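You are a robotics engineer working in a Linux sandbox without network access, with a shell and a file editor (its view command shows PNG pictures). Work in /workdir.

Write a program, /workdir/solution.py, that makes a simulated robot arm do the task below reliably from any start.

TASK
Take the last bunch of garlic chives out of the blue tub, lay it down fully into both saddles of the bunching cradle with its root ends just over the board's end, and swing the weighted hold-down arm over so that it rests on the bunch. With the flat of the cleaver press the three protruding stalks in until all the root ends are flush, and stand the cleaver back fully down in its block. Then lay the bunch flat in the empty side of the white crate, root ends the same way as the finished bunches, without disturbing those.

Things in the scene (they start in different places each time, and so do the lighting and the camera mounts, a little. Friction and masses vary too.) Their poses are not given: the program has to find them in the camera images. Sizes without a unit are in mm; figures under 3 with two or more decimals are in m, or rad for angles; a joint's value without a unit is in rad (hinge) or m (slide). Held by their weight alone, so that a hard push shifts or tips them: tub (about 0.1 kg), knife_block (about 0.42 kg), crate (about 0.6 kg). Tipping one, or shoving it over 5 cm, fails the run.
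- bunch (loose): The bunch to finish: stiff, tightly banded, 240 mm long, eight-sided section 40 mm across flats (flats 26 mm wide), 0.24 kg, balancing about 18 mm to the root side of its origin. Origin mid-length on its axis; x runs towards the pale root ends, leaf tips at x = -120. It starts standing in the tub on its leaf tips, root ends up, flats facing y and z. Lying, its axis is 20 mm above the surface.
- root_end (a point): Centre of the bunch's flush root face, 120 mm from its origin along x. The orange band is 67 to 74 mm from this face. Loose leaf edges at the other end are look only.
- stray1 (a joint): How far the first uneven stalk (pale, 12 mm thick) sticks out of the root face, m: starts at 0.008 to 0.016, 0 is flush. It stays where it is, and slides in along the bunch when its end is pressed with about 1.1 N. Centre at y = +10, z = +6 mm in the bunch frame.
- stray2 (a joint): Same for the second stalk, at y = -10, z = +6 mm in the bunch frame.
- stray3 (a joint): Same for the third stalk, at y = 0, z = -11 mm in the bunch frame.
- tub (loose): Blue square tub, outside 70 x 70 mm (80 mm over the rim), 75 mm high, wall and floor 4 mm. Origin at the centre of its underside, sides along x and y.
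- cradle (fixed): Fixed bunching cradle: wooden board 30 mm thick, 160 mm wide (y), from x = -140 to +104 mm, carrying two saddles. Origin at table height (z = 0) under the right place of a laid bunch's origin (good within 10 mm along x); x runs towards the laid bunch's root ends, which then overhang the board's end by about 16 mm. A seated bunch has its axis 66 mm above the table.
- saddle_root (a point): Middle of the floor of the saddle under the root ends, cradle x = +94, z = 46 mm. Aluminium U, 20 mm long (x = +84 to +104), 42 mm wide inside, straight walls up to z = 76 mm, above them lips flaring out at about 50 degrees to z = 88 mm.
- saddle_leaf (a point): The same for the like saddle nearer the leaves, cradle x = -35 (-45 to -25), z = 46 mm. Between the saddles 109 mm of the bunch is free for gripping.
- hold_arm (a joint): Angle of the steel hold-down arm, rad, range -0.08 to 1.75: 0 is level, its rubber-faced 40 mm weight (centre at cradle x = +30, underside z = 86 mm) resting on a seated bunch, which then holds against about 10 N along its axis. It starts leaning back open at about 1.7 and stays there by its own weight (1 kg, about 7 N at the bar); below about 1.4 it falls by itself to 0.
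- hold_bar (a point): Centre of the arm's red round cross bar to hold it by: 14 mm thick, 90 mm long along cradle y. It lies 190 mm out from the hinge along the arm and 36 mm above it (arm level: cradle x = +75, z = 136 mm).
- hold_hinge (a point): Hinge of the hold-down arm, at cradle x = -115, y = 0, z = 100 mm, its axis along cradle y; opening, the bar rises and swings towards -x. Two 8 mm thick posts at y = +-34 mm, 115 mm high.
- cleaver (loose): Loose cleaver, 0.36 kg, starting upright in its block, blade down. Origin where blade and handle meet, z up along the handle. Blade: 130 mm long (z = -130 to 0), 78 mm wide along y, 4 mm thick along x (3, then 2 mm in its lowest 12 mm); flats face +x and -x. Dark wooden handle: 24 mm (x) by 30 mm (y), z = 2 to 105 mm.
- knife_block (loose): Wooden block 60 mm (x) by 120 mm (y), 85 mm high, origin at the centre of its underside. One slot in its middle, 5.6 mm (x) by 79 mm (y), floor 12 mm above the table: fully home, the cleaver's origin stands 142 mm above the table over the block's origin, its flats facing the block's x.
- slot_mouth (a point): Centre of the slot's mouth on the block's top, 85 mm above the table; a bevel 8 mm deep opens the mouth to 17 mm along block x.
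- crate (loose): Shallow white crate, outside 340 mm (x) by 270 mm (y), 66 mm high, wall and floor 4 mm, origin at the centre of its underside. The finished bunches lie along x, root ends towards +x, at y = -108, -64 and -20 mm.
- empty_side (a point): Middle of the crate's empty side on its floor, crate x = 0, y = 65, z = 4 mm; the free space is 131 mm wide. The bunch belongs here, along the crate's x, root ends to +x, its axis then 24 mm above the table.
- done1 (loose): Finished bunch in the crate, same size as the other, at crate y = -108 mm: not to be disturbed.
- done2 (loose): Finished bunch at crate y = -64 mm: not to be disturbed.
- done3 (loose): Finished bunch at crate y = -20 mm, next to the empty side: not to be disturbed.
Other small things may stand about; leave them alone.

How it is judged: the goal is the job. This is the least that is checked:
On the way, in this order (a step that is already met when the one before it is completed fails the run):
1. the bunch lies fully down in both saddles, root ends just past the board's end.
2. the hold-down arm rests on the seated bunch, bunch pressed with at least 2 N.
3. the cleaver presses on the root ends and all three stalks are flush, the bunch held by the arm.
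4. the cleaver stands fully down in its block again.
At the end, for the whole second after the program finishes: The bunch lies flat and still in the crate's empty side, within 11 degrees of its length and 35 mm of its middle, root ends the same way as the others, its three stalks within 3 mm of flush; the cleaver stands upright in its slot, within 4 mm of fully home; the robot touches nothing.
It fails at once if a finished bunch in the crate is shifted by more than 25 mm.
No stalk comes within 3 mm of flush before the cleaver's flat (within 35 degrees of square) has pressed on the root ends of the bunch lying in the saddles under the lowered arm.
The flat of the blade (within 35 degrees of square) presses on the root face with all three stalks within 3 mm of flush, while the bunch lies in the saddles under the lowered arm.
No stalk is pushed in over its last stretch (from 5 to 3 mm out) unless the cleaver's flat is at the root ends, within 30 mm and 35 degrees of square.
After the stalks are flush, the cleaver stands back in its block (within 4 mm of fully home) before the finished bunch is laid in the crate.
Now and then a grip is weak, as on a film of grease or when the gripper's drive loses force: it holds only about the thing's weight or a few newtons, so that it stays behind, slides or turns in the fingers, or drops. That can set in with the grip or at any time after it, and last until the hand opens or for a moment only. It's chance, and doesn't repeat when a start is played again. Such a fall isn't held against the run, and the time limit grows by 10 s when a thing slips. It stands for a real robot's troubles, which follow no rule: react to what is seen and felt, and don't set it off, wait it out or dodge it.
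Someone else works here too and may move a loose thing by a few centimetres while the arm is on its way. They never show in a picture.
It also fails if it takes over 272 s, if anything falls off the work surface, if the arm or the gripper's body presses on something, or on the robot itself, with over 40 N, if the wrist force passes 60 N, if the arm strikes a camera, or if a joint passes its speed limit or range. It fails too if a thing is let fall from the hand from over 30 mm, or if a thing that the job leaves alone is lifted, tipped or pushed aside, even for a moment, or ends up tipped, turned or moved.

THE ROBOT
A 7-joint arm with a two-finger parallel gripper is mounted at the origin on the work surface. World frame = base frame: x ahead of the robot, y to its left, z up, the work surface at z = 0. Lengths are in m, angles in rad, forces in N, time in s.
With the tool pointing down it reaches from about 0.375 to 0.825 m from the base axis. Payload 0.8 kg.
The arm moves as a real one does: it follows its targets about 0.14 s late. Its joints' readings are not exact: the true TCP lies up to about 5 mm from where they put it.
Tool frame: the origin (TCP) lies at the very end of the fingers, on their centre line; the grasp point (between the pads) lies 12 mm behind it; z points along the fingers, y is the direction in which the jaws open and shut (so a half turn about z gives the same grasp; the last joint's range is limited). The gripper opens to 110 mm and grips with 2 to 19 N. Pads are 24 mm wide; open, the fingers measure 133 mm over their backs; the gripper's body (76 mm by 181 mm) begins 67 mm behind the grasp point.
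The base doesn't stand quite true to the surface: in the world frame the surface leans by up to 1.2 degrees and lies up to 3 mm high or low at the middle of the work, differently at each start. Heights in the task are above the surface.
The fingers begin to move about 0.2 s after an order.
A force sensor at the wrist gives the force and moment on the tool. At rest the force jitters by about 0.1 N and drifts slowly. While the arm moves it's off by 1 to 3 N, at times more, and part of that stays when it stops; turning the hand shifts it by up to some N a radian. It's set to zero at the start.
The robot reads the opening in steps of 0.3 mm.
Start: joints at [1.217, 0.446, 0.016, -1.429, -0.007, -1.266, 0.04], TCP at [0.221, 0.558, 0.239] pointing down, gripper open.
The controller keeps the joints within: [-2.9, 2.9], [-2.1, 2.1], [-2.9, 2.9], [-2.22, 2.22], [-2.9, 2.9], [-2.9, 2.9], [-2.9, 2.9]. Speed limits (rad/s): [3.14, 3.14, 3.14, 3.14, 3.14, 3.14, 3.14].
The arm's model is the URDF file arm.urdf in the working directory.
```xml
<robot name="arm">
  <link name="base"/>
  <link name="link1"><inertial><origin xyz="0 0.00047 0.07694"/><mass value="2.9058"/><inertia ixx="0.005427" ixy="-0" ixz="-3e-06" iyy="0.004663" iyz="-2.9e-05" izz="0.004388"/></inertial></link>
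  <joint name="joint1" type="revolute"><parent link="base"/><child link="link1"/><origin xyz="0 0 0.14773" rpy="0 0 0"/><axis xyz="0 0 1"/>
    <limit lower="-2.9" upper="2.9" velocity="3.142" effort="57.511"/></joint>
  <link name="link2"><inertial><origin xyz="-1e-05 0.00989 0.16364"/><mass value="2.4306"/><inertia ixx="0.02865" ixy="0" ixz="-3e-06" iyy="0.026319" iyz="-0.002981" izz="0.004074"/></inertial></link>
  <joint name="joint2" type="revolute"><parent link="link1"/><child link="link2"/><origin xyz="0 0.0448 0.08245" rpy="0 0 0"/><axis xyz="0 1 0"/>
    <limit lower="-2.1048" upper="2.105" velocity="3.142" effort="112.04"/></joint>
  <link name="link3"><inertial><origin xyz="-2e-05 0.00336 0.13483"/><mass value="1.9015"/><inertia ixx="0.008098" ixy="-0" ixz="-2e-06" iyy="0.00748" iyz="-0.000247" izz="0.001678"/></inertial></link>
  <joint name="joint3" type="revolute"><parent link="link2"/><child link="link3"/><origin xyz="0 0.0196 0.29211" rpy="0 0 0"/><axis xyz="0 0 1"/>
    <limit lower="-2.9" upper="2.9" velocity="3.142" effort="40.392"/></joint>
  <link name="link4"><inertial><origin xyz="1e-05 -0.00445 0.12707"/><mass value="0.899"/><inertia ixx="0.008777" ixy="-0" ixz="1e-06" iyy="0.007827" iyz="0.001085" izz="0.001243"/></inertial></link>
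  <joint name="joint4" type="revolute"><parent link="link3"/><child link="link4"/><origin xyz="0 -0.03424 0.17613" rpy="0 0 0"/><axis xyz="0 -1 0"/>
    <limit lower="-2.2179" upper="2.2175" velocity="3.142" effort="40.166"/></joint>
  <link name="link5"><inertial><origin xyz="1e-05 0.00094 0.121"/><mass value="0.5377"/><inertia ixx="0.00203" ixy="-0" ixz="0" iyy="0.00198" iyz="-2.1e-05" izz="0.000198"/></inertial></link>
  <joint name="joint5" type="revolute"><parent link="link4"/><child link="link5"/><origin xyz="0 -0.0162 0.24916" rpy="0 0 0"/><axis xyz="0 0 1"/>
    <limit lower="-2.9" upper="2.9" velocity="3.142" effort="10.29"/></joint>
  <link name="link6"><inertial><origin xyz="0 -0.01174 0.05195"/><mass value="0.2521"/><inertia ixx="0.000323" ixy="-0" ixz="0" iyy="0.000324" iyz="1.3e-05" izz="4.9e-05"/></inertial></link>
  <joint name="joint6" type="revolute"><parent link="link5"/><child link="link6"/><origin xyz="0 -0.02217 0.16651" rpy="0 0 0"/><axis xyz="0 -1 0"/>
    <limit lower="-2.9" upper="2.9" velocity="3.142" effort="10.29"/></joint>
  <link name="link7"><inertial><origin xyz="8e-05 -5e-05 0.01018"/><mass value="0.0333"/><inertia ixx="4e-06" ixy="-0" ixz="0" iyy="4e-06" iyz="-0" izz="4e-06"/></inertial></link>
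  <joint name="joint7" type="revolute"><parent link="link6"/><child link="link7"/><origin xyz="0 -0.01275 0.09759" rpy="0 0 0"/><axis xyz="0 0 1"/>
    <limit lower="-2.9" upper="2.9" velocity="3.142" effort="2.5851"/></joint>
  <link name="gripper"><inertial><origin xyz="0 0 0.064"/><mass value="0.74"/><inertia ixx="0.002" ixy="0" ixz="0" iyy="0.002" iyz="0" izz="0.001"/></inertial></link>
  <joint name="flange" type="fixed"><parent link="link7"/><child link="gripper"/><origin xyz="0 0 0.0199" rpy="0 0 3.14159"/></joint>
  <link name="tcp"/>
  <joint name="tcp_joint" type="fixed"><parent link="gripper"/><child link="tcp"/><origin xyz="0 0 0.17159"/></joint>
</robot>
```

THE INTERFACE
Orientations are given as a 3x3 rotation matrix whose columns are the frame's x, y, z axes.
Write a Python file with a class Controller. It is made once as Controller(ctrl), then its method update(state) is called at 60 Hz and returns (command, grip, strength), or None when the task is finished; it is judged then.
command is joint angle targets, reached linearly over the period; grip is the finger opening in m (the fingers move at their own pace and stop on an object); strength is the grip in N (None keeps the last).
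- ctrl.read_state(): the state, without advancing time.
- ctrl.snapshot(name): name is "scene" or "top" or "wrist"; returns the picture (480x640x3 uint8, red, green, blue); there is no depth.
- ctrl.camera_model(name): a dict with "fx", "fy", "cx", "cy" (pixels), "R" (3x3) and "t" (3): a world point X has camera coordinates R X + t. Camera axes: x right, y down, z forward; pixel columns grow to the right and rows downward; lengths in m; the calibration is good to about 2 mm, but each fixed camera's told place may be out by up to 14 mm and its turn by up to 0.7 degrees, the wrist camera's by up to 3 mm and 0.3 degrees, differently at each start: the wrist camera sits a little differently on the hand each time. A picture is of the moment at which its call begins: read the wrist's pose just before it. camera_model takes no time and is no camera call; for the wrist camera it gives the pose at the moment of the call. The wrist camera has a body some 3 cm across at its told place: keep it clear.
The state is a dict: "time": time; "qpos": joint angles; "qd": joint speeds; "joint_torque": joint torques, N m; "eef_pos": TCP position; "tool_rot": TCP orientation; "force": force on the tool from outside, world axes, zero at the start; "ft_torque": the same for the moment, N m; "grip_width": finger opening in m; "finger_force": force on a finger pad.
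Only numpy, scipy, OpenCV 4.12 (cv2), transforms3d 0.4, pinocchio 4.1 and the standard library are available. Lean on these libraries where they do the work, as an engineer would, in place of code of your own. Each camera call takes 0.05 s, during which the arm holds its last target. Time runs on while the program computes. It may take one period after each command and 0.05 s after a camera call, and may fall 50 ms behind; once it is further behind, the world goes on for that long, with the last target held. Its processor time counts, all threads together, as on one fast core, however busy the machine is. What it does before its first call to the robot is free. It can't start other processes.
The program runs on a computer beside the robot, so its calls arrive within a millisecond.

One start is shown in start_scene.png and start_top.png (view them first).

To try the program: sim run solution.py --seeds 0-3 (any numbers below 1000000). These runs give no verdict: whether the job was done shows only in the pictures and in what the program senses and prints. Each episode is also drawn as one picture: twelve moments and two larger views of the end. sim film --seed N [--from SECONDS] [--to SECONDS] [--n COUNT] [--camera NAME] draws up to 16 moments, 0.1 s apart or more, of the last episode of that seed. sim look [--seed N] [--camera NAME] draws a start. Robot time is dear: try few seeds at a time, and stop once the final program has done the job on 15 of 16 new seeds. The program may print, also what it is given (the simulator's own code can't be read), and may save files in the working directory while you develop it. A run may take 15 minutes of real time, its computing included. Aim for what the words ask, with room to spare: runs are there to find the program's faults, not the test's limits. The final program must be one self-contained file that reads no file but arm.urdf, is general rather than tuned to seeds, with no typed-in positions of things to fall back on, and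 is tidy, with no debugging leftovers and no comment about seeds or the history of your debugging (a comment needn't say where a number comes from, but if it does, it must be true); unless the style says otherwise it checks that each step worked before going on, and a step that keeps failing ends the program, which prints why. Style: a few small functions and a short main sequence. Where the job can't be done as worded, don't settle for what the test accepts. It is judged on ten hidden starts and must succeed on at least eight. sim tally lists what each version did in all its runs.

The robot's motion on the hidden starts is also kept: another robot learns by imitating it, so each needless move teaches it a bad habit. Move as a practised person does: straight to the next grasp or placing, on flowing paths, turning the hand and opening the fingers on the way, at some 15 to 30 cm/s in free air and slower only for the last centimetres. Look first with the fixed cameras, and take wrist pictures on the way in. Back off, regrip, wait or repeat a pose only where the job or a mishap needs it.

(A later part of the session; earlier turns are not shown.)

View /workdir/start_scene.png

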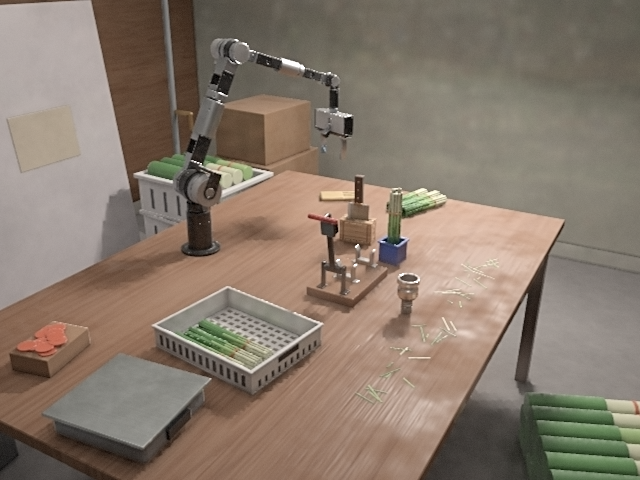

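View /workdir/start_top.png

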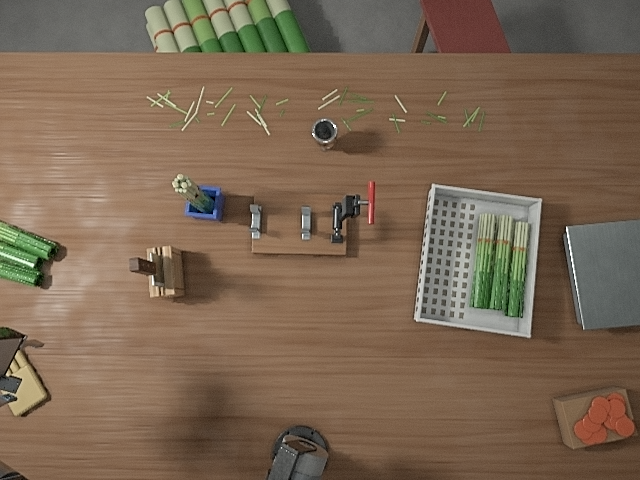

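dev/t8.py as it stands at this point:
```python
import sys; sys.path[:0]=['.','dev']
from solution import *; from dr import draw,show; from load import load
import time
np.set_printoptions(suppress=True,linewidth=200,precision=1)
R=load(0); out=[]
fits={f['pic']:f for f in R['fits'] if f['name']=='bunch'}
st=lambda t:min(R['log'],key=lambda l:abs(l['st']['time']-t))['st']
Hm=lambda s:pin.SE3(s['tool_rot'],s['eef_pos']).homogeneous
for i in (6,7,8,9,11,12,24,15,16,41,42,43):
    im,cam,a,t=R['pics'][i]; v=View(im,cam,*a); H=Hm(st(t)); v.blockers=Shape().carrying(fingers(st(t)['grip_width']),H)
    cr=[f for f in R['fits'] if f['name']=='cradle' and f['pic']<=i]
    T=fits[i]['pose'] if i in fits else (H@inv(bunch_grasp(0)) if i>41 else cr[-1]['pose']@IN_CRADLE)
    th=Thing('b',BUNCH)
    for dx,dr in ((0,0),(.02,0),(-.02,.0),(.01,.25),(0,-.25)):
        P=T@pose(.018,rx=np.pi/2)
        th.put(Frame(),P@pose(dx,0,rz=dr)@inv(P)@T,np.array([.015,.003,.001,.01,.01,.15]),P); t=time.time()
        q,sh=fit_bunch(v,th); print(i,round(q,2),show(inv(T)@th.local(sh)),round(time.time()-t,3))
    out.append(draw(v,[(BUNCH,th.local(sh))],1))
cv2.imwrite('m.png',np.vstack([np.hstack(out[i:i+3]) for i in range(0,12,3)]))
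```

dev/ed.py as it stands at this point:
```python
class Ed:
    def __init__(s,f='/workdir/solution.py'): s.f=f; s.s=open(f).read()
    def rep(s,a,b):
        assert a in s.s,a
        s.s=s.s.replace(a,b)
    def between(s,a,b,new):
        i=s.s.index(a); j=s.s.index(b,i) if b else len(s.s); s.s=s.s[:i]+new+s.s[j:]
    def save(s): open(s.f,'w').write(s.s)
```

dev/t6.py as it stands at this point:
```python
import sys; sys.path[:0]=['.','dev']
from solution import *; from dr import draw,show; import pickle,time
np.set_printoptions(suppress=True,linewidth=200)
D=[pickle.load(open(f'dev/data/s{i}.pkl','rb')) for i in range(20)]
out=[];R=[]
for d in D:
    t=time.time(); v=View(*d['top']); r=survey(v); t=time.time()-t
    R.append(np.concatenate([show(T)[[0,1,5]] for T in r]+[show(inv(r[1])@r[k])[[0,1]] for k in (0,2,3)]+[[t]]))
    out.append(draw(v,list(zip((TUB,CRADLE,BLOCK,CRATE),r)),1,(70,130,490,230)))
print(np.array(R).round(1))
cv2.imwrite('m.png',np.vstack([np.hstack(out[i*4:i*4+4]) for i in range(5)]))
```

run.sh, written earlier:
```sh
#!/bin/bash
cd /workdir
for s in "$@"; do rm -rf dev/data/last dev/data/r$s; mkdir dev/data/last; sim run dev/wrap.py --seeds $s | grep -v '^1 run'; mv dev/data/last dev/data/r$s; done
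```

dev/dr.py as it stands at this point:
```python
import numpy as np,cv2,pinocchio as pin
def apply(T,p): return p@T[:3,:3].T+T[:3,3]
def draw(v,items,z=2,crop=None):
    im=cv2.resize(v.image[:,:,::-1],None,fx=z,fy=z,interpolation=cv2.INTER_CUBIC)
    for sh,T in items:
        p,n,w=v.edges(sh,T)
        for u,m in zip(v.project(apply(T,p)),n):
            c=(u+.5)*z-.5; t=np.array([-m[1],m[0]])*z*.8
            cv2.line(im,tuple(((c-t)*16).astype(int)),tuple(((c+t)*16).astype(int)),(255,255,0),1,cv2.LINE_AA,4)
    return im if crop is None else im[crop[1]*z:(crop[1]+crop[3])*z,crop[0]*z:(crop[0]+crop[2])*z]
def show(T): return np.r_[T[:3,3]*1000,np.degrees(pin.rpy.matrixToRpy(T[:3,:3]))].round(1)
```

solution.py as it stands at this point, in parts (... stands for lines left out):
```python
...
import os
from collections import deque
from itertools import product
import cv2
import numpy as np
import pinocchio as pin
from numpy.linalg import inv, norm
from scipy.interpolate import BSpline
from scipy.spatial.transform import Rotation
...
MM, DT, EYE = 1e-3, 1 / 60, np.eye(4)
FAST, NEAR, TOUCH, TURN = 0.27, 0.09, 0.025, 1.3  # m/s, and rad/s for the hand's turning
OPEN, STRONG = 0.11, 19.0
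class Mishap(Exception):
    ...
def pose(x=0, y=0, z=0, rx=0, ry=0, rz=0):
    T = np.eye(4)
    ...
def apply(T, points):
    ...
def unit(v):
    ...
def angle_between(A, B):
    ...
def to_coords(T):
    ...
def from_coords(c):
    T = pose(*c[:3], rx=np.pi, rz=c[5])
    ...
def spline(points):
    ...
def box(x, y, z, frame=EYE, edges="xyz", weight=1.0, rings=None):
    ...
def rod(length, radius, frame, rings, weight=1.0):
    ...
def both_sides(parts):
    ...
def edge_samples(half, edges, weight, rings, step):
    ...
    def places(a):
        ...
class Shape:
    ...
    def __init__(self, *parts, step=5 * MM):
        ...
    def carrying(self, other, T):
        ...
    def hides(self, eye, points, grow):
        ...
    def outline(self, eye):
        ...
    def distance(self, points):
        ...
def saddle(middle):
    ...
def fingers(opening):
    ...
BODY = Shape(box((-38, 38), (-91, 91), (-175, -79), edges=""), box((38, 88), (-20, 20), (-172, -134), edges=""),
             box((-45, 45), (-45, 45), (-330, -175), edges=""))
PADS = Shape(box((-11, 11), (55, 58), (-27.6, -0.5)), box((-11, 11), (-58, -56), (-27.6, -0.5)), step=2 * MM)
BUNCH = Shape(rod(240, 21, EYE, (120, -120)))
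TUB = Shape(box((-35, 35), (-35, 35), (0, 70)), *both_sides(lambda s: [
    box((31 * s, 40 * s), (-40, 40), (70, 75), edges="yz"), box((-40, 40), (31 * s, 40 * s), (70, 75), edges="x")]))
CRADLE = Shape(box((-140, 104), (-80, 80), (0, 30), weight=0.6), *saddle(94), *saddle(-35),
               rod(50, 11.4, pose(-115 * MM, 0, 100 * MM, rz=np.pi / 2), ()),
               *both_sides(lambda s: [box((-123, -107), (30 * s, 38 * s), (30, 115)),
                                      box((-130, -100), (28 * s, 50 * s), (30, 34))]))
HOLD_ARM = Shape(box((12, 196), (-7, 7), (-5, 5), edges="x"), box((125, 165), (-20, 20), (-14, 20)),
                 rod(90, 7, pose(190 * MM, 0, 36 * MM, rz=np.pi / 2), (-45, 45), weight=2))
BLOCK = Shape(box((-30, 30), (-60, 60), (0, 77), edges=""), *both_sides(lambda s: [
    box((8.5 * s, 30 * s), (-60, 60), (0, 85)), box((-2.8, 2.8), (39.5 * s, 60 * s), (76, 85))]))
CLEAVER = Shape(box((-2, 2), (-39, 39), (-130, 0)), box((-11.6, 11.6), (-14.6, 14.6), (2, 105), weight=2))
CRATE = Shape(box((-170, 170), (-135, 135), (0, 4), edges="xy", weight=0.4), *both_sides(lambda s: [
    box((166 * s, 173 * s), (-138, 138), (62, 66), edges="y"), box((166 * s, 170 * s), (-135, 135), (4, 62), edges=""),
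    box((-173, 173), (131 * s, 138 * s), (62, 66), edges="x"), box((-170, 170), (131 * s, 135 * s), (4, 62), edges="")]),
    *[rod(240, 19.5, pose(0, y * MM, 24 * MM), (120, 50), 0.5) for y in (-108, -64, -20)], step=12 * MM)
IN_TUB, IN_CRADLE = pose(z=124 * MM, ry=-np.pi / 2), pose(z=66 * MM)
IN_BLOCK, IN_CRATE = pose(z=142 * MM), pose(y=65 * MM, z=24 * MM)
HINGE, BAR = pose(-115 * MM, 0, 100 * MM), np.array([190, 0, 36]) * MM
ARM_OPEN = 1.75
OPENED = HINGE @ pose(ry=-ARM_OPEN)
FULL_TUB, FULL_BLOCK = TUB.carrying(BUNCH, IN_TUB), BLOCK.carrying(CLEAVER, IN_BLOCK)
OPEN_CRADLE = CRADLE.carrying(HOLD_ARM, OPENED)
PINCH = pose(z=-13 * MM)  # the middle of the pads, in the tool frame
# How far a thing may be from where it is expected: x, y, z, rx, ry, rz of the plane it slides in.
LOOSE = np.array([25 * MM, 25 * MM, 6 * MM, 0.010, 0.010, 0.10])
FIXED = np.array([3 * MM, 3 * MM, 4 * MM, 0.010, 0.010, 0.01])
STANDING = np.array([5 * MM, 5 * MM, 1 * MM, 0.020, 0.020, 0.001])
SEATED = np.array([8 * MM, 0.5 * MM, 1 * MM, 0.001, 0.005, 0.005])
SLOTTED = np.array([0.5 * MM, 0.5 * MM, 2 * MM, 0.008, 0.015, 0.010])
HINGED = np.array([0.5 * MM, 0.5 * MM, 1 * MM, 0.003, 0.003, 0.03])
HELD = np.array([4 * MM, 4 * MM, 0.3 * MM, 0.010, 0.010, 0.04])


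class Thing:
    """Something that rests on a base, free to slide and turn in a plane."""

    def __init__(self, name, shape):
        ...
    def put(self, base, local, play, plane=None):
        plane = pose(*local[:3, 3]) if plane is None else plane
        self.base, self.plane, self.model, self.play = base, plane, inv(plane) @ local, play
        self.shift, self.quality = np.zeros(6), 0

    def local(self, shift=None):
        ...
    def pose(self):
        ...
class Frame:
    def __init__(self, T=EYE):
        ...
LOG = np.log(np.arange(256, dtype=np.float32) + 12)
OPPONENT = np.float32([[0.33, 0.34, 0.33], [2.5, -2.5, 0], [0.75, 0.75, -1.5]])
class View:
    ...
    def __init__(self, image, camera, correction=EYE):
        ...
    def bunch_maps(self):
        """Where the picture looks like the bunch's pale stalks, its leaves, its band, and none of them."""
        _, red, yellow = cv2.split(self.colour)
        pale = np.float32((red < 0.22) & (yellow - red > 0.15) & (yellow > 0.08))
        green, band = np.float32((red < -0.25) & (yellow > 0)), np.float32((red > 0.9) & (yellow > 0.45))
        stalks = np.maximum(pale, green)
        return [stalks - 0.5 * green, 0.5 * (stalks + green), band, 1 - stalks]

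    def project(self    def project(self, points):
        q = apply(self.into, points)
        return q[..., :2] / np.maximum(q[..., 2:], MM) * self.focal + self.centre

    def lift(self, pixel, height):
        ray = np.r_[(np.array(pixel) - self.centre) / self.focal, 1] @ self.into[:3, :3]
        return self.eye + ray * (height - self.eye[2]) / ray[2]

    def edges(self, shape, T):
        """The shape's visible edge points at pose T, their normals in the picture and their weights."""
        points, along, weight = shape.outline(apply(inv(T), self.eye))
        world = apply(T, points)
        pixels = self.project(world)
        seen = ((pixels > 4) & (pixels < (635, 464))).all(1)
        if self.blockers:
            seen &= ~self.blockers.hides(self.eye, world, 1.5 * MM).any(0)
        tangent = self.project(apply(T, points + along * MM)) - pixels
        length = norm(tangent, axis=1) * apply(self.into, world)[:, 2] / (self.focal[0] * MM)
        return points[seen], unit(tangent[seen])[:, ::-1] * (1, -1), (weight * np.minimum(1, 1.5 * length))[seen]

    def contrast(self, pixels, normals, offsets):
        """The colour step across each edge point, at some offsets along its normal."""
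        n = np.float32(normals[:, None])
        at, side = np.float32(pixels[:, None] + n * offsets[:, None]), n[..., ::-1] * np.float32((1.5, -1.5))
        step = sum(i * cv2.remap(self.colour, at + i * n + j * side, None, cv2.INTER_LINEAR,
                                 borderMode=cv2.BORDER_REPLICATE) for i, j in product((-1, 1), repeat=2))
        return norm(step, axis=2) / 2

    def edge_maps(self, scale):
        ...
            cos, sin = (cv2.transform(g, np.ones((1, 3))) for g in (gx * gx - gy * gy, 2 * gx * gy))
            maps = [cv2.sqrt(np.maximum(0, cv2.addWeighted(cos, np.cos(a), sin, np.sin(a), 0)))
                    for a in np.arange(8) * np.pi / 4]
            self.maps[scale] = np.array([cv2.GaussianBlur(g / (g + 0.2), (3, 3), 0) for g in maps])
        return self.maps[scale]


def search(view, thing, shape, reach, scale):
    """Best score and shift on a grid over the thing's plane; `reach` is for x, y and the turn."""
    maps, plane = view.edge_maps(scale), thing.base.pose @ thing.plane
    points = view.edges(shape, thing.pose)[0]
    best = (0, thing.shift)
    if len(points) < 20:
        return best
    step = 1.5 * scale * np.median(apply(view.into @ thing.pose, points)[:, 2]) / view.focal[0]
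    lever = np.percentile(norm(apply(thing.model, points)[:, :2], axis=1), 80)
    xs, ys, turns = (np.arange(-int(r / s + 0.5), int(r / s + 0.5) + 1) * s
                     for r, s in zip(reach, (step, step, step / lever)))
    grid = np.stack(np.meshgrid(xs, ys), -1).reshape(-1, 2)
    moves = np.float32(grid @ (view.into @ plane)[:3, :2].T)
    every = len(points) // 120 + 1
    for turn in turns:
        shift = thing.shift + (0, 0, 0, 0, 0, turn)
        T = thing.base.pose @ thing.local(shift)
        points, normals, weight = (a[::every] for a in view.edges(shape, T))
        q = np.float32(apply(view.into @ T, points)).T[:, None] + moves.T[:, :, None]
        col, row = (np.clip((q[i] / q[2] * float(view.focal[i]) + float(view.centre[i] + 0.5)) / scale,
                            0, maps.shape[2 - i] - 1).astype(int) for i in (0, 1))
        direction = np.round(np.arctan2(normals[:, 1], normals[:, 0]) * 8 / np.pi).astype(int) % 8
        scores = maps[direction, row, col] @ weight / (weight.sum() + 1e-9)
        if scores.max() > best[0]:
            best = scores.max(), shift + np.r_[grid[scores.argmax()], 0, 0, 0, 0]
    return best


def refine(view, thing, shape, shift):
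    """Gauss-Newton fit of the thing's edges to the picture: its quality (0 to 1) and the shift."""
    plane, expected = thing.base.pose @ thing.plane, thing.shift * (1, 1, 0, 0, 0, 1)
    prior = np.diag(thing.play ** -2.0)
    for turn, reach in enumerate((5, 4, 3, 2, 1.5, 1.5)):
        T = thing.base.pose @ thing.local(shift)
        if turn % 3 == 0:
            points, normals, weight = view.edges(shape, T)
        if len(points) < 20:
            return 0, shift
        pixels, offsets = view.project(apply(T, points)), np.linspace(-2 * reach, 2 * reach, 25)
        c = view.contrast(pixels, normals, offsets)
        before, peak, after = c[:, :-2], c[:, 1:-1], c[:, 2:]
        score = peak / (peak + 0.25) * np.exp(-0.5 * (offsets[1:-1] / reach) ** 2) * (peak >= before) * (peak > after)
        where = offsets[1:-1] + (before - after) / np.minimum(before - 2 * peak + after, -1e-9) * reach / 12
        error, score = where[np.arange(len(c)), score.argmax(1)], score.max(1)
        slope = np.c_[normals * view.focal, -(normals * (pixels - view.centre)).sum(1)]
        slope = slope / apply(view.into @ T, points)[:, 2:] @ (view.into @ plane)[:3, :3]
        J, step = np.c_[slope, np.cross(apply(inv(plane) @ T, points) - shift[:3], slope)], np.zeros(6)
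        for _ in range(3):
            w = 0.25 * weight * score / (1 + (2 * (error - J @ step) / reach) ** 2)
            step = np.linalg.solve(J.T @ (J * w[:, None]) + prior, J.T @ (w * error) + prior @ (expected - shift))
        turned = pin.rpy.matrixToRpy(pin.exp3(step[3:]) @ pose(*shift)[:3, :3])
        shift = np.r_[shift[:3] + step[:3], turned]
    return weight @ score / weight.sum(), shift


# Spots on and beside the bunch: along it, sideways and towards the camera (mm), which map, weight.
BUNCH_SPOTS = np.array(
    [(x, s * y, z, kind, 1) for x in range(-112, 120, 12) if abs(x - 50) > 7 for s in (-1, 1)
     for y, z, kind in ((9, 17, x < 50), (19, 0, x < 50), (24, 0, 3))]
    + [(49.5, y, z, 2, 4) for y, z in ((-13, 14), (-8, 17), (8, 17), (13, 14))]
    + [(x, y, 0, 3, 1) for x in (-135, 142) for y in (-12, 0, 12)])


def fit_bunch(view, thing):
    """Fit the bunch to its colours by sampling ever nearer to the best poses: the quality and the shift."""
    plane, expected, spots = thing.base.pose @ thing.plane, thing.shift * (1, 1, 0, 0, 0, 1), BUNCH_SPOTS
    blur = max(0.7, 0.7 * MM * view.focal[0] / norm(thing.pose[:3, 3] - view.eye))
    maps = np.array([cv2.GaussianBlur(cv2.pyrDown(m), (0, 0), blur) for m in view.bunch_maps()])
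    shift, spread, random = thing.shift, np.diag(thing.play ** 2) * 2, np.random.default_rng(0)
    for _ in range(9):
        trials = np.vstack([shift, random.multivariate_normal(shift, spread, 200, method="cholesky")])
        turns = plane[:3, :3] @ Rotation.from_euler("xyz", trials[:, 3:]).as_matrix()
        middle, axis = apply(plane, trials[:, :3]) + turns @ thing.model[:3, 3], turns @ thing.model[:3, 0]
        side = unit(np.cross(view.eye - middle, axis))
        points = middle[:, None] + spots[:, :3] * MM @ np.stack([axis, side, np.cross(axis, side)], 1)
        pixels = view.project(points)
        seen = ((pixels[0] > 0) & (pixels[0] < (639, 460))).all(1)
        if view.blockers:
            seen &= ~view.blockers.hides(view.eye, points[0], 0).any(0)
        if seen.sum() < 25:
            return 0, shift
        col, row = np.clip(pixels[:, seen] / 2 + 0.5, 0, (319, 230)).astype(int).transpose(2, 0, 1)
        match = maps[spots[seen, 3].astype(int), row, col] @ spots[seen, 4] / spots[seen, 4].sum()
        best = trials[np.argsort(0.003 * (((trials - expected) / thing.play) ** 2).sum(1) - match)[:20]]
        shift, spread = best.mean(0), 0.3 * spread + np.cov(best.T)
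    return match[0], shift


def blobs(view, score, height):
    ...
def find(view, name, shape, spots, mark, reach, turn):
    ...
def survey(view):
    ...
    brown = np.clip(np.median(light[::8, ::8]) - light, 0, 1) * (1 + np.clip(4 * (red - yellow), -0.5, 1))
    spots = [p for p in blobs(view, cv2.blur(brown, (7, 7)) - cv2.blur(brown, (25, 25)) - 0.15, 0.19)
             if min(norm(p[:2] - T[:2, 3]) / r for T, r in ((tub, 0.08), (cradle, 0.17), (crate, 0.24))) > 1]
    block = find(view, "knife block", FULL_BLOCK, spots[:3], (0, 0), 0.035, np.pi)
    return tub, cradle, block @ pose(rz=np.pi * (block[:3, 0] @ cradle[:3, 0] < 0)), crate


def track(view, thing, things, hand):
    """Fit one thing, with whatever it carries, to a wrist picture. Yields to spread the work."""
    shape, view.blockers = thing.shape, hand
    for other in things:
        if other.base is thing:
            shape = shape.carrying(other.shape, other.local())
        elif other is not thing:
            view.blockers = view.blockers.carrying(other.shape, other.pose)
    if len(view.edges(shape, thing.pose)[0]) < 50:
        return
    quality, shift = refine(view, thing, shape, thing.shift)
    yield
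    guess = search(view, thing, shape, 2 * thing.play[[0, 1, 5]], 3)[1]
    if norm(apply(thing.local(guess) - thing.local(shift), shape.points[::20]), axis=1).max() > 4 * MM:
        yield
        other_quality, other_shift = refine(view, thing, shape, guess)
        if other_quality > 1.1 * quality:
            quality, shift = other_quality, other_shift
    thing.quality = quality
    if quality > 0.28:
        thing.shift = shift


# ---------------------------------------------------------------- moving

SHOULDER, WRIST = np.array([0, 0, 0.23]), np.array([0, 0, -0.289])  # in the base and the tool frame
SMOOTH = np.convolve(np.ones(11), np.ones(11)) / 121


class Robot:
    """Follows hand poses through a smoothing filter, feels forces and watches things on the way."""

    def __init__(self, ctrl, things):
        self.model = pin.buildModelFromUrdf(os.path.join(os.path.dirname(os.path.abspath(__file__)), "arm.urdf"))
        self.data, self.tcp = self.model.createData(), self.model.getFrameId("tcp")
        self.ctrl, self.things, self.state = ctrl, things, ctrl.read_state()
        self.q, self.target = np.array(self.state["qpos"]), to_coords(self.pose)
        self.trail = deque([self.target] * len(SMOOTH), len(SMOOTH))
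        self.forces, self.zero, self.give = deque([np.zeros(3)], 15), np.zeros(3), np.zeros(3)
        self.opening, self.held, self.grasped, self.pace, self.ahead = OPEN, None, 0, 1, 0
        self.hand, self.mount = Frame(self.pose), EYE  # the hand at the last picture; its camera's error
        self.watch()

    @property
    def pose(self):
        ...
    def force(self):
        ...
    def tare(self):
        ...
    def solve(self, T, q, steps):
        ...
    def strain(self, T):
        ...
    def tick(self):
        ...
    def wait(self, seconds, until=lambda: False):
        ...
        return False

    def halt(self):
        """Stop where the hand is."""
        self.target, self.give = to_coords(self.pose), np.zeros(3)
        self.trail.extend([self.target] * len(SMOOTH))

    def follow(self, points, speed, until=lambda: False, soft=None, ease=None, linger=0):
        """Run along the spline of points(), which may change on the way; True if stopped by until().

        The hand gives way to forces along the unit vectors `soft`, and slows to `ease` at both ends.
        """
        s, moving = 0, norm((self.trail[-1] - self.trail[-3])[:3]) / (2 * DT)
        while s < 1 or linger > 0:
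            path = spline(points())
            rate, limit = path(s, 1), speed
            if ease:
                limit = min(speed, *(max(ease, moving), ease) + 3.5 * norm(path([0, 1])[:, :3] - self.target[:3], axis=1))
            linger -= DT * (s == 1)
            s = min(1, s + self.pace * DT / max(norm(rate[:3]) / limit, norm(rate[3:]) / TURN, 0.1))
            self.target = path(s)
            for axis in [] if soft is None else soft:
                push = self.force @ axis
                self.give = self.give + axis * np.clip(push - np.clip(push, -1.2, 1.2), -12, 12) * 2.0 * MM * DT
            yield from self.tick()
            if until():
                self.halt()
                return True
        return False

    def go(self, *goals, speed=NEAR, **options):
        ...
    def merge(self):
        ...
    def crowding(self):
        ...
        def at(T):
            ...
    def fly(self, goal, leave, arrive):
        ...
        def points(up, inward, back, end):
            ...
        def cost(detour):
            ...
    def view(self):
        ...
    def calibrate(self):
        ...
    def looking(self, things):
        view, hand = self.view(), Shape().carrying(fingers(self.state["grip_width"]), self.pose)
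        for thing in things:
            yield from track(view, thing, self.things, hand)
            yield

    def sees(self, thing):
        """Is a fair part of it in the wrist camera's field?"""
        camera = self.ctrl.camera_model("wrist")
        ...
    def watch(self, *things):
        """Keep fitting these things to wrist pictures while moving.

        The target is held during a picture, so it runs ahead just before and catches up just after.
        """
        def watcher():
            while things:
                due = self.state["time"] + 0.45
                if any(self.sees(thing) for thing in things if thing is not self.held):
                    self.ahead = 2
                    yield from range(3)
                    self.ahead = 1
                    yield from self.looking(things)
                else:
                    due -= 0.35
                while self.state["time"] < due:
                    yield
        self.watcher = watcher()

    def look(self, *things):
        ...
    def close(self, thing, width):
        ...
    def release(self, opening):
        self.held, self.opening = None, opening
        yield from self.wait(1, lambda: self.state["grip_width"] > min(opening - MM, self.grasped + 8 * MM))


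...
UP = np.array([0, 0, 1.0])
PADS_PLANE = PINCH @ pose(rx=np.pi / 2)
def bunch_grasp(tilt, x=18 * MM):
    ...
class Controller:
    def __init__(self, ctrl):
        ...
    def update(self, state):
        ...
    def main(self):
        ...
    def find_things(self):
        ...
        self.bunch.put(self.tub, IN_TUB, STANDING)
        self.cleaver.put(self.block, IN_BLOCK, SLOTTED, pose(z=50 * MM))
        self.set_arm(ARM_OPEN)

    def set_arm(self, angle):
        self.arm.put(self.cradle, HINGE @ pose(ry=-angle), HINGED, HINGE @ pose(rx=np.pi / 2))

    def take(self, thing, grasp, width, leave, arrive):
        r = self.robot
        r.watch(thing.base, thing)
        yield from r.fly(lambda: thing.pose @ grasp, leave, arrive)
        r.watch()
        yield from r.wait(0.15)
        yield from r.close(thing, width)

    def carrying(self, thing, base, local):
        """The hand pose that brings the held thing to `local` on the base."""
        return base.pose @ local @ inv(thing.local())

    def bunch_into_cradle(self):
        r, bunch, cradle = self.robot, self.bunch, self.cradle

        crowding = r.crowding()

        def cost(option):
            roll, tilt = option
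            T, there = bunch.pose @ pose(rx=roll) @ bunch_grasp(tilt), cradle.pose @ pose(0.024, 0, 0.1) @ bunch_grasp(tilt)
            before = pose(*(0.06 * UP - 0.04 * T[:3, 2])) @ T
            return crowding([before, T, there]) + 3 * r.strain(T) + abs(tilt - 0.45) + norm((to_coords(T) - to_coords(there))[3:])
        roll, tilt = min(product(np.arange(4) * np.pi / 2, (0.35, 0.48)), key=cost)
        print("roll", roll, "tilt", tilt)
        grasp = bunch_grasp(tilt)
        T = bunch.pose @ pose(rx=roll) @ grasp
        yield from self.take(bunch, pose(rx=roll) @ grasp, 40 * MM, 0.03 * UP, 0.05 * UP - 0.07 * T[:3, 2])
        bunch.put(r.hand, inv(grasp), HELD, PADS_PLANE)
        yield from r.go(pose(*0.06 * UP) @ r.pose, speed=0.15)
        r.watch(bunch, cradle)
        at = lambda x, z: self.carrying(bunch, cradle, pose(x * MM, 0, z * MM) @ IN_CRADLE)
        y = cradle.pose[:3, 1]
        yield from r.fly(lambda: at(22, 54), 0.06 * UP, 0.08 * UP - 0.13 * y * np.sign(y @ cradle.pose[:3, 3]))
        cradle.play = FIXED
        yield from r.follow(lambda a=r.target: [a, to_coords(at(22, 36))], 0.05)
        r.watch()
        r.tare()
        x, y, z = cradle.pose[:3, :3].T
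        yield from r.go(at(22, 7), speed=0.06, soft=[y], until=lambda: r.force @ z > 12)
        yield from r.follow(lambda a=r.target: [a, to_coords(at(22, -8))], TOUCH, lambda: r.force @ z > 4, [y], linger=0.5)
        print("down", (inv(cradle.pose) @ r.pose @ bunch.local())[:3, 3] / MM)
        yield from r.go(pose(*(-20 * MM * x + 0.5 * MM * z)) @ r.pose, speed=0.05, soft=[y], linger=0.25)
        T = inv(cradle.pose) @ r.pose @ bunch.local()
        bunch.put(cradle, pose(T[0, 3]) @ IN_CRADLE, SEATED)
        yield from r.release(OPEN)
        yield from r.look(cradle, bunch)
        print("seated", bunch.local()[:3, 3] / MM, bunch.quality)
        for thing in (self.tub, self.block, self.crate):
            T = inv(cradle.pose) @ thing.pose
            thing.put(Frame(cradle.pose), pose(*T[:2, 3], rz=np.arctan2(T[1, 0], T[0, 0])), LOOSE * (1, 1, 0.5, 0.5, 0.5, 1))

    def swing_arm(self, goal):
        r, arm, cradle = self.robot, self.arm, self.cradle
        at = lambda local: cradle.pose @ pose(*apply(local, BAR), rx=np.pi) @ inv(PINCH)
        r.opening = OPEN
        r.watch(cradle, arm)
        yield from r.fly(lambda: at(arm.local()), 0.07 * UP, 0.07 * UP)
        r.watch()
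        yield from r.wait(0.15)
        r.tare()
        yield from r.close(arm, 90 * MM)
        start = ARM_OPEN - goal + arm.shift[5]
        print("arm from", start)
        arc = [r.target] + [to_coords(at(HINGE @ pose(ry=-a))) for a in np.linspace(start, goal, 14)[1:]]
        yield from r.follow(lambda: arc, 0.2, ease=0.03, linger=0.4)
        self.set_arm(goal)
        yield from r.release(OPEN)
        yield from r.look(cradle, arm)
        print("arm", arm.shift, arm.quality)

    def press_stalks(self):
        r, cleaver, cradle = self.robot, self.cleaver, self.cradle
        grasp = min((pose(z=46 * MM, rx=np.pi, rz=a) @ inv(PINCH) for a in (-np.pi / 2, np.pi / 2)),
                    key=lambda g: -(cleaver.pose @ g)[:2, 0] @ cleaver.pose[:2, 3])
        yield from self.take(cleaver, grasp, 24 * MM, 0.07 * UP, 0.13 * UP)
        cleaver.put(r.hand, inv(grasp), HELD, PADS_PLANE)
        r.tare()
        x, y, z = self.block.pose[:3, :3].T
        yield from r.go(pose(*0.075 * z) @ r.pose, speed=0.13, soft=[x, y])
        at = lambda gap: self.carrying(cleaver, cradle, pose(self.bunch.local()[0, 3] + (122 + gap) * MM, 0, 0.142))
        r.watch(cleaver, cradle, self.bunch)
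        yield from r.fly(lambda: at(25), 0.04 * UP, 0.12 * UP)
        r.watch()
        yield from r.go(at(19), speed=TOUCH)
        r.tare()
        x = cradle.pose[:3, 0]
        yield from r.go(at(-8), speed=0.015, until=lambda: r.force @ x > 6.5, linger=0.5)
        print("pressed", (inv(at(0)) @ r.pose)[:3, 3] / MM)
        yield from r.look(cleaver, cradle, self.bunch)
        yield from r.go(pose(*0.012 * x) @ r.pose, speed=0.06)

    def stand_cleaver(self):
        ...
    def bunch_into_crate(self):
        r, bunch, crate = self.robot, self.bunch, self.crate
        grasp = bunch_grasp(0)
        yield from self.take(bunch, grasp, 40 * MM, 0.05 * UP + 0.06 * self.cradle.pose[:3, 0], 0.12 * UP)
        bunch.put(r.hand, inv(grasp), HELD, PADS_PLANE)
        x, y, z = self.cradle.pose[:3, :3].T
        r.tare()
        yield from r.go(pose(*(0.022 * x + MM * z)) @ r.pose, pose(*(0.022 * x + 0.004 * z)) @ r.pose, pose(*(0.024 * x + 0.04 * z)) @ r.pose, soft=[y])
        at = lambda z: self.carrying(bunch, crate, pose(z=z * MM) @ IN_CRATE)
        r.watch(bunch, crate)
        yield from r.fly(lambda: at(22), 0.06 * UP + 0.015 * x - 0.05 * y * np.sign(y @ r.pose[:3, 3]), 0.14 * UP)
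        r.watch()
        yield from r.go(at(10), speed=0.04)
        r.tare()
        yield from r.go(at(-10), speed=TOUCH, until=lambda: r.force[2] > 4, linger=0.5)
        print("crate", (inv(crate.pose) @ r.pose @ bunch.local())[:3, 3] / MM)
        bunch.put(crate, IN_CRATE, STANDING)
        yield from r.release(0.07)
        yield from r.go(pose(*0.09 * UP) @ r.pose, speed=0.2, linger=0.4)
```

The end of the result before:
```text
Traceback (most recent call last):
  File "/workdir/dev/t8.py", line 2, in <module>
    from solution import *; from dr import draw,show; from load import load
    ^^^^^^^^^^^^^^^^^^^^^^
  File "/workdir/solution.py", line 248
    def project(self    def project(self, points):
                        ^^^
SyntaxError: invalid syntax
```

```bash
cd /workdir; sed -i 's/    def project(self    def project/    def project/' solution.py; OMP_NUM_THREADS=1 python3 dev/t8.py
```

```text
6 0.48 [20.3  0.8 -1.6  0.   0.2  0.1] 0.021
6 0.48 [23.4  0.8 -0.8 -0.1  0.6  0.1] 0.017
6 0.49 [12.5  1.  -2.7  0.  -0.6  0.1] 0.017
6 0.48 [19.6  0.6 -2.9  0.1 -0.7  0.2] 0.017
6 0.49 [19.5  1.  -0.9 -0.1  0.7  0.1] 0.016
7 0.64 [-3.3  0.4 -1.2  0.   0.1 -0. ] 0.016
7 0.64 [-2.9  0.2 -1.  -0.1  0.2  0.2] 0.016
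7 0.65 [-3.7  0.8 -1.2  0.1  0.2 -0.1] 0.017
7 0.64 [-2.9  0.2 -1.3  0.1  0.  -0. ] 0.017
7 0.64 [-3.4  0.5 -0.9  0.1  0.3  0. ] 0.017
8 0.91 [-2.7 -0.5  4.5 -0.1  3.   0.2] 0.015
8 0.9 [-2.  -0.3  4.   0.   2.2  0.2] 0.016
8 0.92 [-3.4 -0.5  4.8 -0.   3.4  0.3] 0.015
8 0.9 [-2.3 -0.4  3.8 -0.   2.   0.2] 0.015
8 0.91 [-2.9 -0.4  4.9 -0.1  3.6  0.2] 0.015
9 0.95 [-1.6 -0.2  5.3 -0.   3.5  0.1] 0.016
9 0.93 [-1.1 -0.1  5.1  0.   2.9  0.1] 0.016
9 0.95 [-2.2 -0.2  5.4  0.   3.9  0.2] 0.016
9 0.93 [-1.8 -0.2  4.2 -0.   2.5  0.1] 0.016
9 0.95 [-1.7 -0.2  5.4  0.1  3.6  0.2] 0.016
11 0.95 [-1.6 -0.2  6.   0.   4.   0.1] 0.015
11 0.94 [-1.5 -0.2  5.7  0.1  3.6  0.1] 0.016
11 0.96 [-2.  -0.2  6.3  0.1  4.5  0.2] 0.015
11 0.94 [-2.2 -0.2  5.3 -0.1  3.6  0.2] 0.016
11 0.95 [-2.  -0.3  6.1  0.1  4.3  0.2] 0.016
12 0.86 [-8.3 -1.6  5.7 -0.   3.8  0.1] 0.015
12 0.85 [-7.  -1.6  5.1  0.   2.8 -0. ] 0.014
12 0.87 [-8.8 -1.6  6.3  0.   4.4  0.1] 0.014
12 0.85 [-8.2 -1.5  4.5  0.   2.7 -0. ] 0.014
12 0.86 [-8.2 -1.5  5.7 -0.   3.8  0. ] 0.014
24 0.7 [-8.6 -1.4  2.6  0.   5.5  0.8] 0.017
24 0.68 [-9.1 -1.   0.4  0.1  5.3  0.4] 0.017
24 0.7 [-8.4 -1.6  4.1  0.1  6.3  0.8] 0.016
24 0.62 [-2.5 -1.  -4.3  0.2 -7.6  0.1] 0.016
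24 0.7 [-9.1 -1.2  2.1 -0.   6.4  0.7] 0.016
15 0.88 [-1.4 -1.4  0.8 -0.   6.2 -0.2] 0.016
15 0.88 [-1.9 -1.5 -0.5 -0.1  6.8 -0.3] 0.018
15 0.88 [-0.7 -1.3  1.9 -0.1  5.6 -0.1] 0.017
15 0.88 [-2.3 -1.6 -1.1 -0.1  6.6 -0.2] 0.016
15 0.88 [-1.4 -1.5  0.7 -0.   6.4 -0.3] 0.016
16 0.89 [ 2.5 -0.9  1.6  0.   1.4  0.1] 0.015
16 0.88 [11.1 -0.9 -0.1  0.1  6.1 -0.2] 0.014
16 0.89 [ 2.3 -0.9  1.3 -0.1  1.6  0.2] 0.013
16 0.89 [ 2.3 -1.2 -0.5  0.   1.7  0.2] 0.013
16 0.87 [ 4.9 -0.9  0.5 -0.1  4.9 -0.1] 0.013
41 0.9 [-2.8 -1.1  0.3  0.   8.6  0.3] 0.016
41 0.9 [-3.7 -0.8 -1.7  0.   9.8  0.2] 0.016
41 0.89 [-1.6 -1.1  1.6  0.1  7.   0.3] 0.016
41 0.89 [-3.3 -0.9 -1.9  0.   8.   0.2] 0.016
41 0.9 [-4.2 -1.1  2.2  0.1 13.5  0.4] 0.016
42 0.97 [-13.   -0.2   2.3   0.    7.2   0.1] 0.015
42 0.97 [-12.8  -0.1   0.8   0.    6.    0. ] 0.016
42 0.98 [-12.7  -0.1   3.5   0.    7.6   0. ] 0.016
42 0.97 [-12.5  -0.2  -0.7   0.    4.4   0.1] 0.016
42 0.97 [-13.   -0.1   3.2   0.1   8.2   0. ] 0.016
43 0.97 [-12.7  -0.1   2.2  -0.    6.9   0. ] 0.015
43 0.97 [-12.8  -0.1   0.7  -0.    5.8   0. ] 0.014
43 0.98 [-12.8  -0.1   3.2   0.1   7.4   0. ] 0.014
43 0.97 [-12.6  -0.1  -1.    0.1   4.2   0.1] 0.014
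43 0.97 [-13.   -0.1   2.9  -0.1   7.9   0. ] 0.014
```

```bash
cd /workdir; cp dev/load2.py dev/load.py; python3 - <<'E'
import sys; sys.path.insert(0,'dev')
from ed import Ed
e=Ed()
e.rep("for y, z, kind in ((9, 17, x < 50), (19, 0, x < 50), (24, 0, 3))]","for y, z, kind in (((9, 17, 0), (18, 0, 0), (23, 0, 3)) if x > 50 else ((9, 17, 1), (19.5, 0, 1), (24.5, 0, 3)))]")
e.between("    def edges(self","    def contrast",'''    def normals(self, T, points, along):
        """Unit normals in the picture of edges at pose T, and how long the edges look (0 to 1)."""
        world = apply(T, points)
        tangent = self.project(apply(T, points + along * MM)) - self.project(world)
        length = norm(tangent, axis=1) * apply(self.into, world)[:, 2] / (self.focal[0] * MM)
        return unit(tangent)[:, ::-1] * (1, -1), np.minimum(1, 1.5 * length)

    def edges(self, shape, T):
        """The shape's visible edge points at pose T, their directions and their weights."""
        points, along, weight = shape.outline(apply(inv(T), self.eye))
        world = apply(T, points)
        pixels = self.project(world)
        seen = ((pixels > 4) & (pixels < (635, 464))).all(1)
        if self.blockers:
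            seen[seen] = ~self.blockers.hides(self.eye, world[seen], 1.5 * MM).any(0)
        return points[seen], along[seen], weight[seen] * self.normals(T, points[seen], along[seen])[1]

''')
e.between("def search(","    step = 1.5 * scale",'''def search(view, thing, shape, reach, scale):
    """Best score and shift on a grid over the thing's plane; `reach` is for x, y and the turn."""
    maps, plane, best = view.edge_maps(scale), thing.base.pose @ thing.plane, (0, thing.shift)
    edges = view.edges(shape, thing.pose)
    points, along, weight = (a[::len(a) // 130 + 1] for a in edges)
    if len(points) < 20:
        return best
''')
e.rep("    every = len(points) // 120 + 1\n","")
e.rep("        points, normals, weight = (a[::every] for a in view.edges(shape, T))\n","        normals = view.normals(T, points, along)[0]\n")
e.rep("            points, normals, weight = view.edges(shape, T)\n","            points, along, weight = view.edges(shape, T)\n")
e.rep("        pixels, offsets = view","        normals = view.normals(T, points, along)[0]\n        pixels, offsets = view")
e.rep("def fit_bunch(view, thing):","def fit_bunch(view, thing, play):").rep if 0 else None
e.rep("def fit_bunch(view, thing):","def fit_bunch(view, thing, play):")
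e.rep("np.diag(thing.play ** 2) * 2","np.diag(play ** 2) * 2"); e.rep("(((trials - expected) / thing.play) ** 2)","(((trials - expected) / play) ** 2)")
e.between("def track(","# ---------------------------------------------------------------- moving",'''def track(view, thing, things, hand):
    """Fit one thing, with whatever it carries, to a picture. Yields to spread the work.

    A fit near the last pose is kept unless one from a wide search is clearly better.
    """
    shape, view.blockers = thing.shape, hand
    for other in things:
        if other.base is thing:
            shape = shape.carrying(other.shape, other.local())
        elif other is not thing:
            view.blockers = view.blockers.carrying(other.shape, other.pose)
    if thing.shape is BUNCH:
        near, good = fit_bunch(view, thing, np.minimum(thing.play, (1, 1, 1, 1, 1, 0.004))), 0.6
        yield
        wide = fit_bunch(view, thing, thing.play * (2, 1, 1, 1, 1, 4)) if thing.play[5] > 0.01 else near
    else:
        if len(view.edges(shape, thing.pose)[0]) < 70:
            return
        near, good = refine(view, thing, shape, thing.shift), 0.3
        yield
        guess, wide = search(view, thing, shape, 2 * thing.play[[0, 1, 5]], 3)[1], near
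        if norm(apply(thing.local(guess) - thing.local(near[1]), shape.points[::20]), axis=1).max() > 4 * MM:
            yield
            wide = refine(view, thing, shape, guess)
    thing.quality, shift = wide if wide[0] > max(near[0], good) + 0.05 else near
    if thing.quality > good:
        thing.shift, thing.seen = shift, True


def stalks_out(view, T):
    """How far the longest stalk stands out of the root face of the bunch at T, seen from above."""
    x, y = np.meshgrid(np.arange(108, 150, 0.5), (-16, -11, -6, 0, 6, 11, 16))
    pixels = view.project(apply(T, np.stack([x, y, np.full(x.shape, 6)], -1) * MM))
    pale = cv2.remap(1 - view.bunch_maps()[3], np.float32(pixels), None, cv2.INTER_LINEAR)
    ends = pale.sum(1) * 0.5 * MM
    print(ends / MM + 108)
    return ends.max() - ends[[0, -1]].mean()


''')
e.rep("self.shift, self.quality = np.zeros(6), 0","self.shift, self.quality, self.seen = np.zeros(6), 0, False")
e.rep("for axis in [] if soft is None else soft:","for axis in soft():").rep if 0 else None
e.rep("for axis in [] if soft is None else soft:","for axis in soft() if callable(soft) else soft:")
e.rep("soft=None, ease","soft=(), ease")
e.rep("self.grasped + 8 * MM))","self.grasped + 3 * MM))")
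e.rep("""        def watcher():
            while things:
""","""        for thing in things:
            thing.seen = False

        def watcher():
            yield from range(12)
            while things:
""")
e.rep("for thing in things if thing is not self.held)","for thing in things)")
e.between("    def take(self","    def carrying(self, thing, base",'''    def take(self, thing, grasp, width, leave, arrive):
        r = self.robot
        r.opening = min(OPEN, width + 0.05)
        r.watch(thing.base, thing)
        yield from r.fly(lambda: thing.pose @ grasp, leave, arrive)
        r.watch()
        yield from r.close(thing, width)
        print("grasped", thing.name, r.grasped, thing.seen, thing.base.seen)

''')
e.rep("        yield from r.go(pose(*0.06 * UP) @ r.pose, speed=0.15)\n        r.watch(bunch, cradle)\n","        r.watch(bunch, cradle)\n        yield from r.go(pose(*0.06 * UP) @ r.pose, speed=0.15)\n")
e.rep("""yield from r.go(pose(*(-20 * MM * x + 0.5 * MM * z)) @ r.pose, speed=0.05, soft=[y], linger=0.25)""","""yield from r.go(pose(*(-21 * MM * x + 0.5 * MM * z)) @ r.pose, speed=0.05, soft=[y, z], linger=0.2)""")
e.rep("        T = inv(cradle.pose) @ r.pose @ bunch.local()\n        bunch.put(cradle, pose(T[0, 3]) @ IN_CRADLE, SEATED)\n        yield from r.release(OPEN)\n","        yield from r.release(OPEN)\n        bunch.put(cradle, IN_CRADLE, SEATED)\n")
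e.rep("        yield from r.wait(0.15)\n        r.tare()\n        yield from r.close(arm","        yield from r.wait(0.1)\n        r.tare()\n        yield from r.close(arm")
e.rep("yield from r.follow(lambda: arc, 0.2, ease=0.03, linger=0.4)","""hinge = cradle.pose @ HINGE
        yield from r.follow(lambda: arc, 0.2, ease=0.03, linger=0.2, soft=lambda: [hinge[:3, 1], unit((r.pose @ PINCH - hinge)[:3, 3])])""")
e.rep("r.watch(cleaver, cradle, self.bunch)","r.watch(cleaver, cradle)")
e.rep("""        yield from r.go(pose(*0.075 * z) @ r.pose, speed=0.13, soft=[x, y])
""","""        r.watch(cleaver, cradle)
        yield from r.go(pose(*0.075 * z) @ r.pose, speed=0.13, soft=[x, y])
""")
e.rep("        r.watch(cleaver, cradle)\n        yield from r.fly(lambda: at(25)","        yield from r.fly(lambda: at(25)")
e.rep("r.go(at(-8), speed=0.015","r.go(at(-12), speed=0.015")
e.rep("""        yield from r.look(cleaver, cradle, self.bunch)
        yield from r.go(pose(*0.012 * x) @ r.pose, speed=0.06)
""","""        yield from r.go(pose(*(0.014 * x + 0.01 * UP)) @ r.pose, speed=0.06, linger=0.15)
        print("out", stalks_out(r.view(), self.bunch.pose) / MM)
""")
e.rep("HELD = np.array([4 * MM, 4 * MM, 0.3 * MM, 0.010, 0.010, 0.04])","HELD = np.array([8 * MM, 8 * MM, 0.3 * MM, 0.010, 0.010, 0.04])")
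e.rep("bunch.put(r.hand, inv(grasp), HELD, PADS_PLANE)","bunch.put(r.hand, inv(grasp), HELD * (1.5, 0.15, 1, 1, 1, 1), inv(grasp) @ pose(18 * MM, rx=np.pi / 2))")
e.save()
e=Ed('dev/dr.py'); e.rep("p,n,w=v.edges(sh,T)","p,n,w=v.edges(sh,T); n=v.normals(T,p,n)[0]"); e.save()
E
OMP_NUM_THREADS=1 python3 dev/t6.py | awk 'NR%2==1' | cut -c1-100 | head -20;  dev/run.sh 1 2 3
```

```text
[[ 469.1  381.5   -0.1  607.7  -14.2   81.5  651.4  293.6  101.4  487.9 -404.6    2.6  371.   195.4 
 [ 638.8  284.    -8.8  589.2   -9.4   82.7  457.8  358.1   87.5  526.4 -429.9   -6.9  297.3  -11.9 
 [ 421.   388.     9.7  607.7    2.4   82.5  611.5  293.2   86.9  476.5 -433.3   -3.   358.   235.3 
 [ 591.9  248.4    6.2  589.1  -12.6   88.8  434.1  377.1   74.4  491.7 -456.    -5.5  261.     2.7 
 [ 428.6  361.1  -14.9  582.3   21.5   94.9  614.9  234.2   79.6  470.7 -452.4    1.6  351.3  124.4 
 [ 411.8  386.7   -3.9  617.2  -16.8   84.4  642.5  292.4   92.2  476.4 -436.7   -3.1  381.6  243.8 
 [ 635.4  257.9   14.3  575.4   36.    83.2  413.9  388.8   77.3  514.  -420.5   -2.2  227.4  -33.3 
 [ 611.8  301.7   -0.5  606.2    5.7   96.4  424.5  397.6   95.2  460.8 -437.6   -4.7  293.4  -38.7 
 [ 623.   248.4  -16.2  586.5  -14.    87.3  394.   382.7   78.5  474.  -435.3    2.5  263.8  -24.  
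 [ 600.   271.1   -2.   585.8   19.8   82.   436.9  383.1  103.4  470.1 -430.     1.6  250.9   20.7 
seed 1: ran (42.06 s, 0.66 s of it while the program computed)
  peaks (forces smoothed over 0.04 s; joint_speed as a share of its limit): {'wrist_N': 53.98, 'joint_speed': 0.57}
  printed:
    [0.0] roll 1.5707963267948966 tilt 0.48
    [4.5] grasped bunch 0.039933 True True
    [8.4] down [21.79 -0.49 69.51]
    [9.5] seated [-2.21 -0.31 66.54] 0.9230152546091283
    [12.0] arm from 1.7553962837777217
    [14.9] arm [ 0.  0.  0. -0. -0. -0.] 0.4201950557838569
    [18.2] grasped cleaver 0.024012 True True
    [22.6] pressed [-0.42 -0.74  0.76]
    [23.0] [122.36 122.48 113.58 122.58 122.21 108.01 109.08]
    [23.0] out 6.8613276
    [26.1] home True [  0.94 -18.43 209.59]
    [29.5] arm from -0.0013001109781942688
    [32.4] arm [ 0. -0.  0. -0. -0.  0.] 0.5335693367018413
    [34.9] grasped bunch 0.039933 True True
    [39.6] crate [ 0.29 64.93 21.08]
seed 1 drawn, picture: /workdir/pics/film_28_1.png
seed 2: ran (37.42 s, 0.68 s of it while the program computed)
  peaks (forces smoothed over 0.04 s; joint_speed as a share of its limit): {'wrist_N': 54.98, 'joint_speed': 0.56}
  printed:
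    [0.0] roll 1.5707963267948966 tilt 0.48
    [4.6] grasped bunch 0.039933 True True
    [8.1] down [22.12 -0.07 90.29]
    [9.2] seated [-12.17  -0.31  67.22] 0.8267208771923413
    [11.6] arm from 1.7592961735913564
    [14.5] arm [-0. -0.  0. -0.  0.  0.] 0.5189149021129135
    [17.7] grasped cleaver 0.024012 True True
    [21.5] pressed [ -0.25 -12.37   2.01]
    [22.0] [135.7  136.33 136.33 136.97 136.31 134.5  121.42]
    [22.0] out 8.40918
    [26.7] home True [  0.42  -0.25 137.86]
    [29.9] arm from 0.002134306163817293
    [32.8] arm [ 0. -0.  0. -0. -0.  0.] 0.5734340578927747
    [35.2] grasped bunch 0.039933 True True
    [36.1] Giving up: the bunch slipped out of the fingers
seed 2 drawn, picture: /workdir/pics/film_29_2.png
seed 3: ran (36.94 s, 0.66 s of it while the program computed)
  peaks (forces smoothed over 0.04 s; joint_speed as a share of its limit): {'wrist_N': 42.48, 'joint_speed': 0.58}
  printed:
    [0.0] roll 1.5707963267948966 tilt 0.48
    [3.9] grasped bunch 0.039933 True True
    [8.1] down [21.79 -0.4  68.47]
    [9.1] seated [-3.66  0.25 66.71] 0.9275988737219258
    [11.6] arm from 1.7572391426198555
    [14.5] arm [ 0. -0.  0. -0. -0.  0.] 0.5197507704513706
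    [17.5] grasped cleaver 0.024012 True True
    [21.5] pressed [-0.38 -0.51  0.49]
    [22.0] [120.13 121.62 120.95 121.66 121.65 121.05 108.03]
    [22.0] out 7.5766597
    [26.2] home True [  0.71   0.2  141.44]
    [29.4] arm from 0.0011920818585770088
    [32.3] arm [ 0. -0. -0. -0. -0.  0.] 0.5654510098464275
    [34.8] grasped bunch 0.039933 True True
    [35.6] Giving up: the bunch slipped out of the fingers
seed 3 drawn, picture: /workdir/pics/film_30_3.png
```

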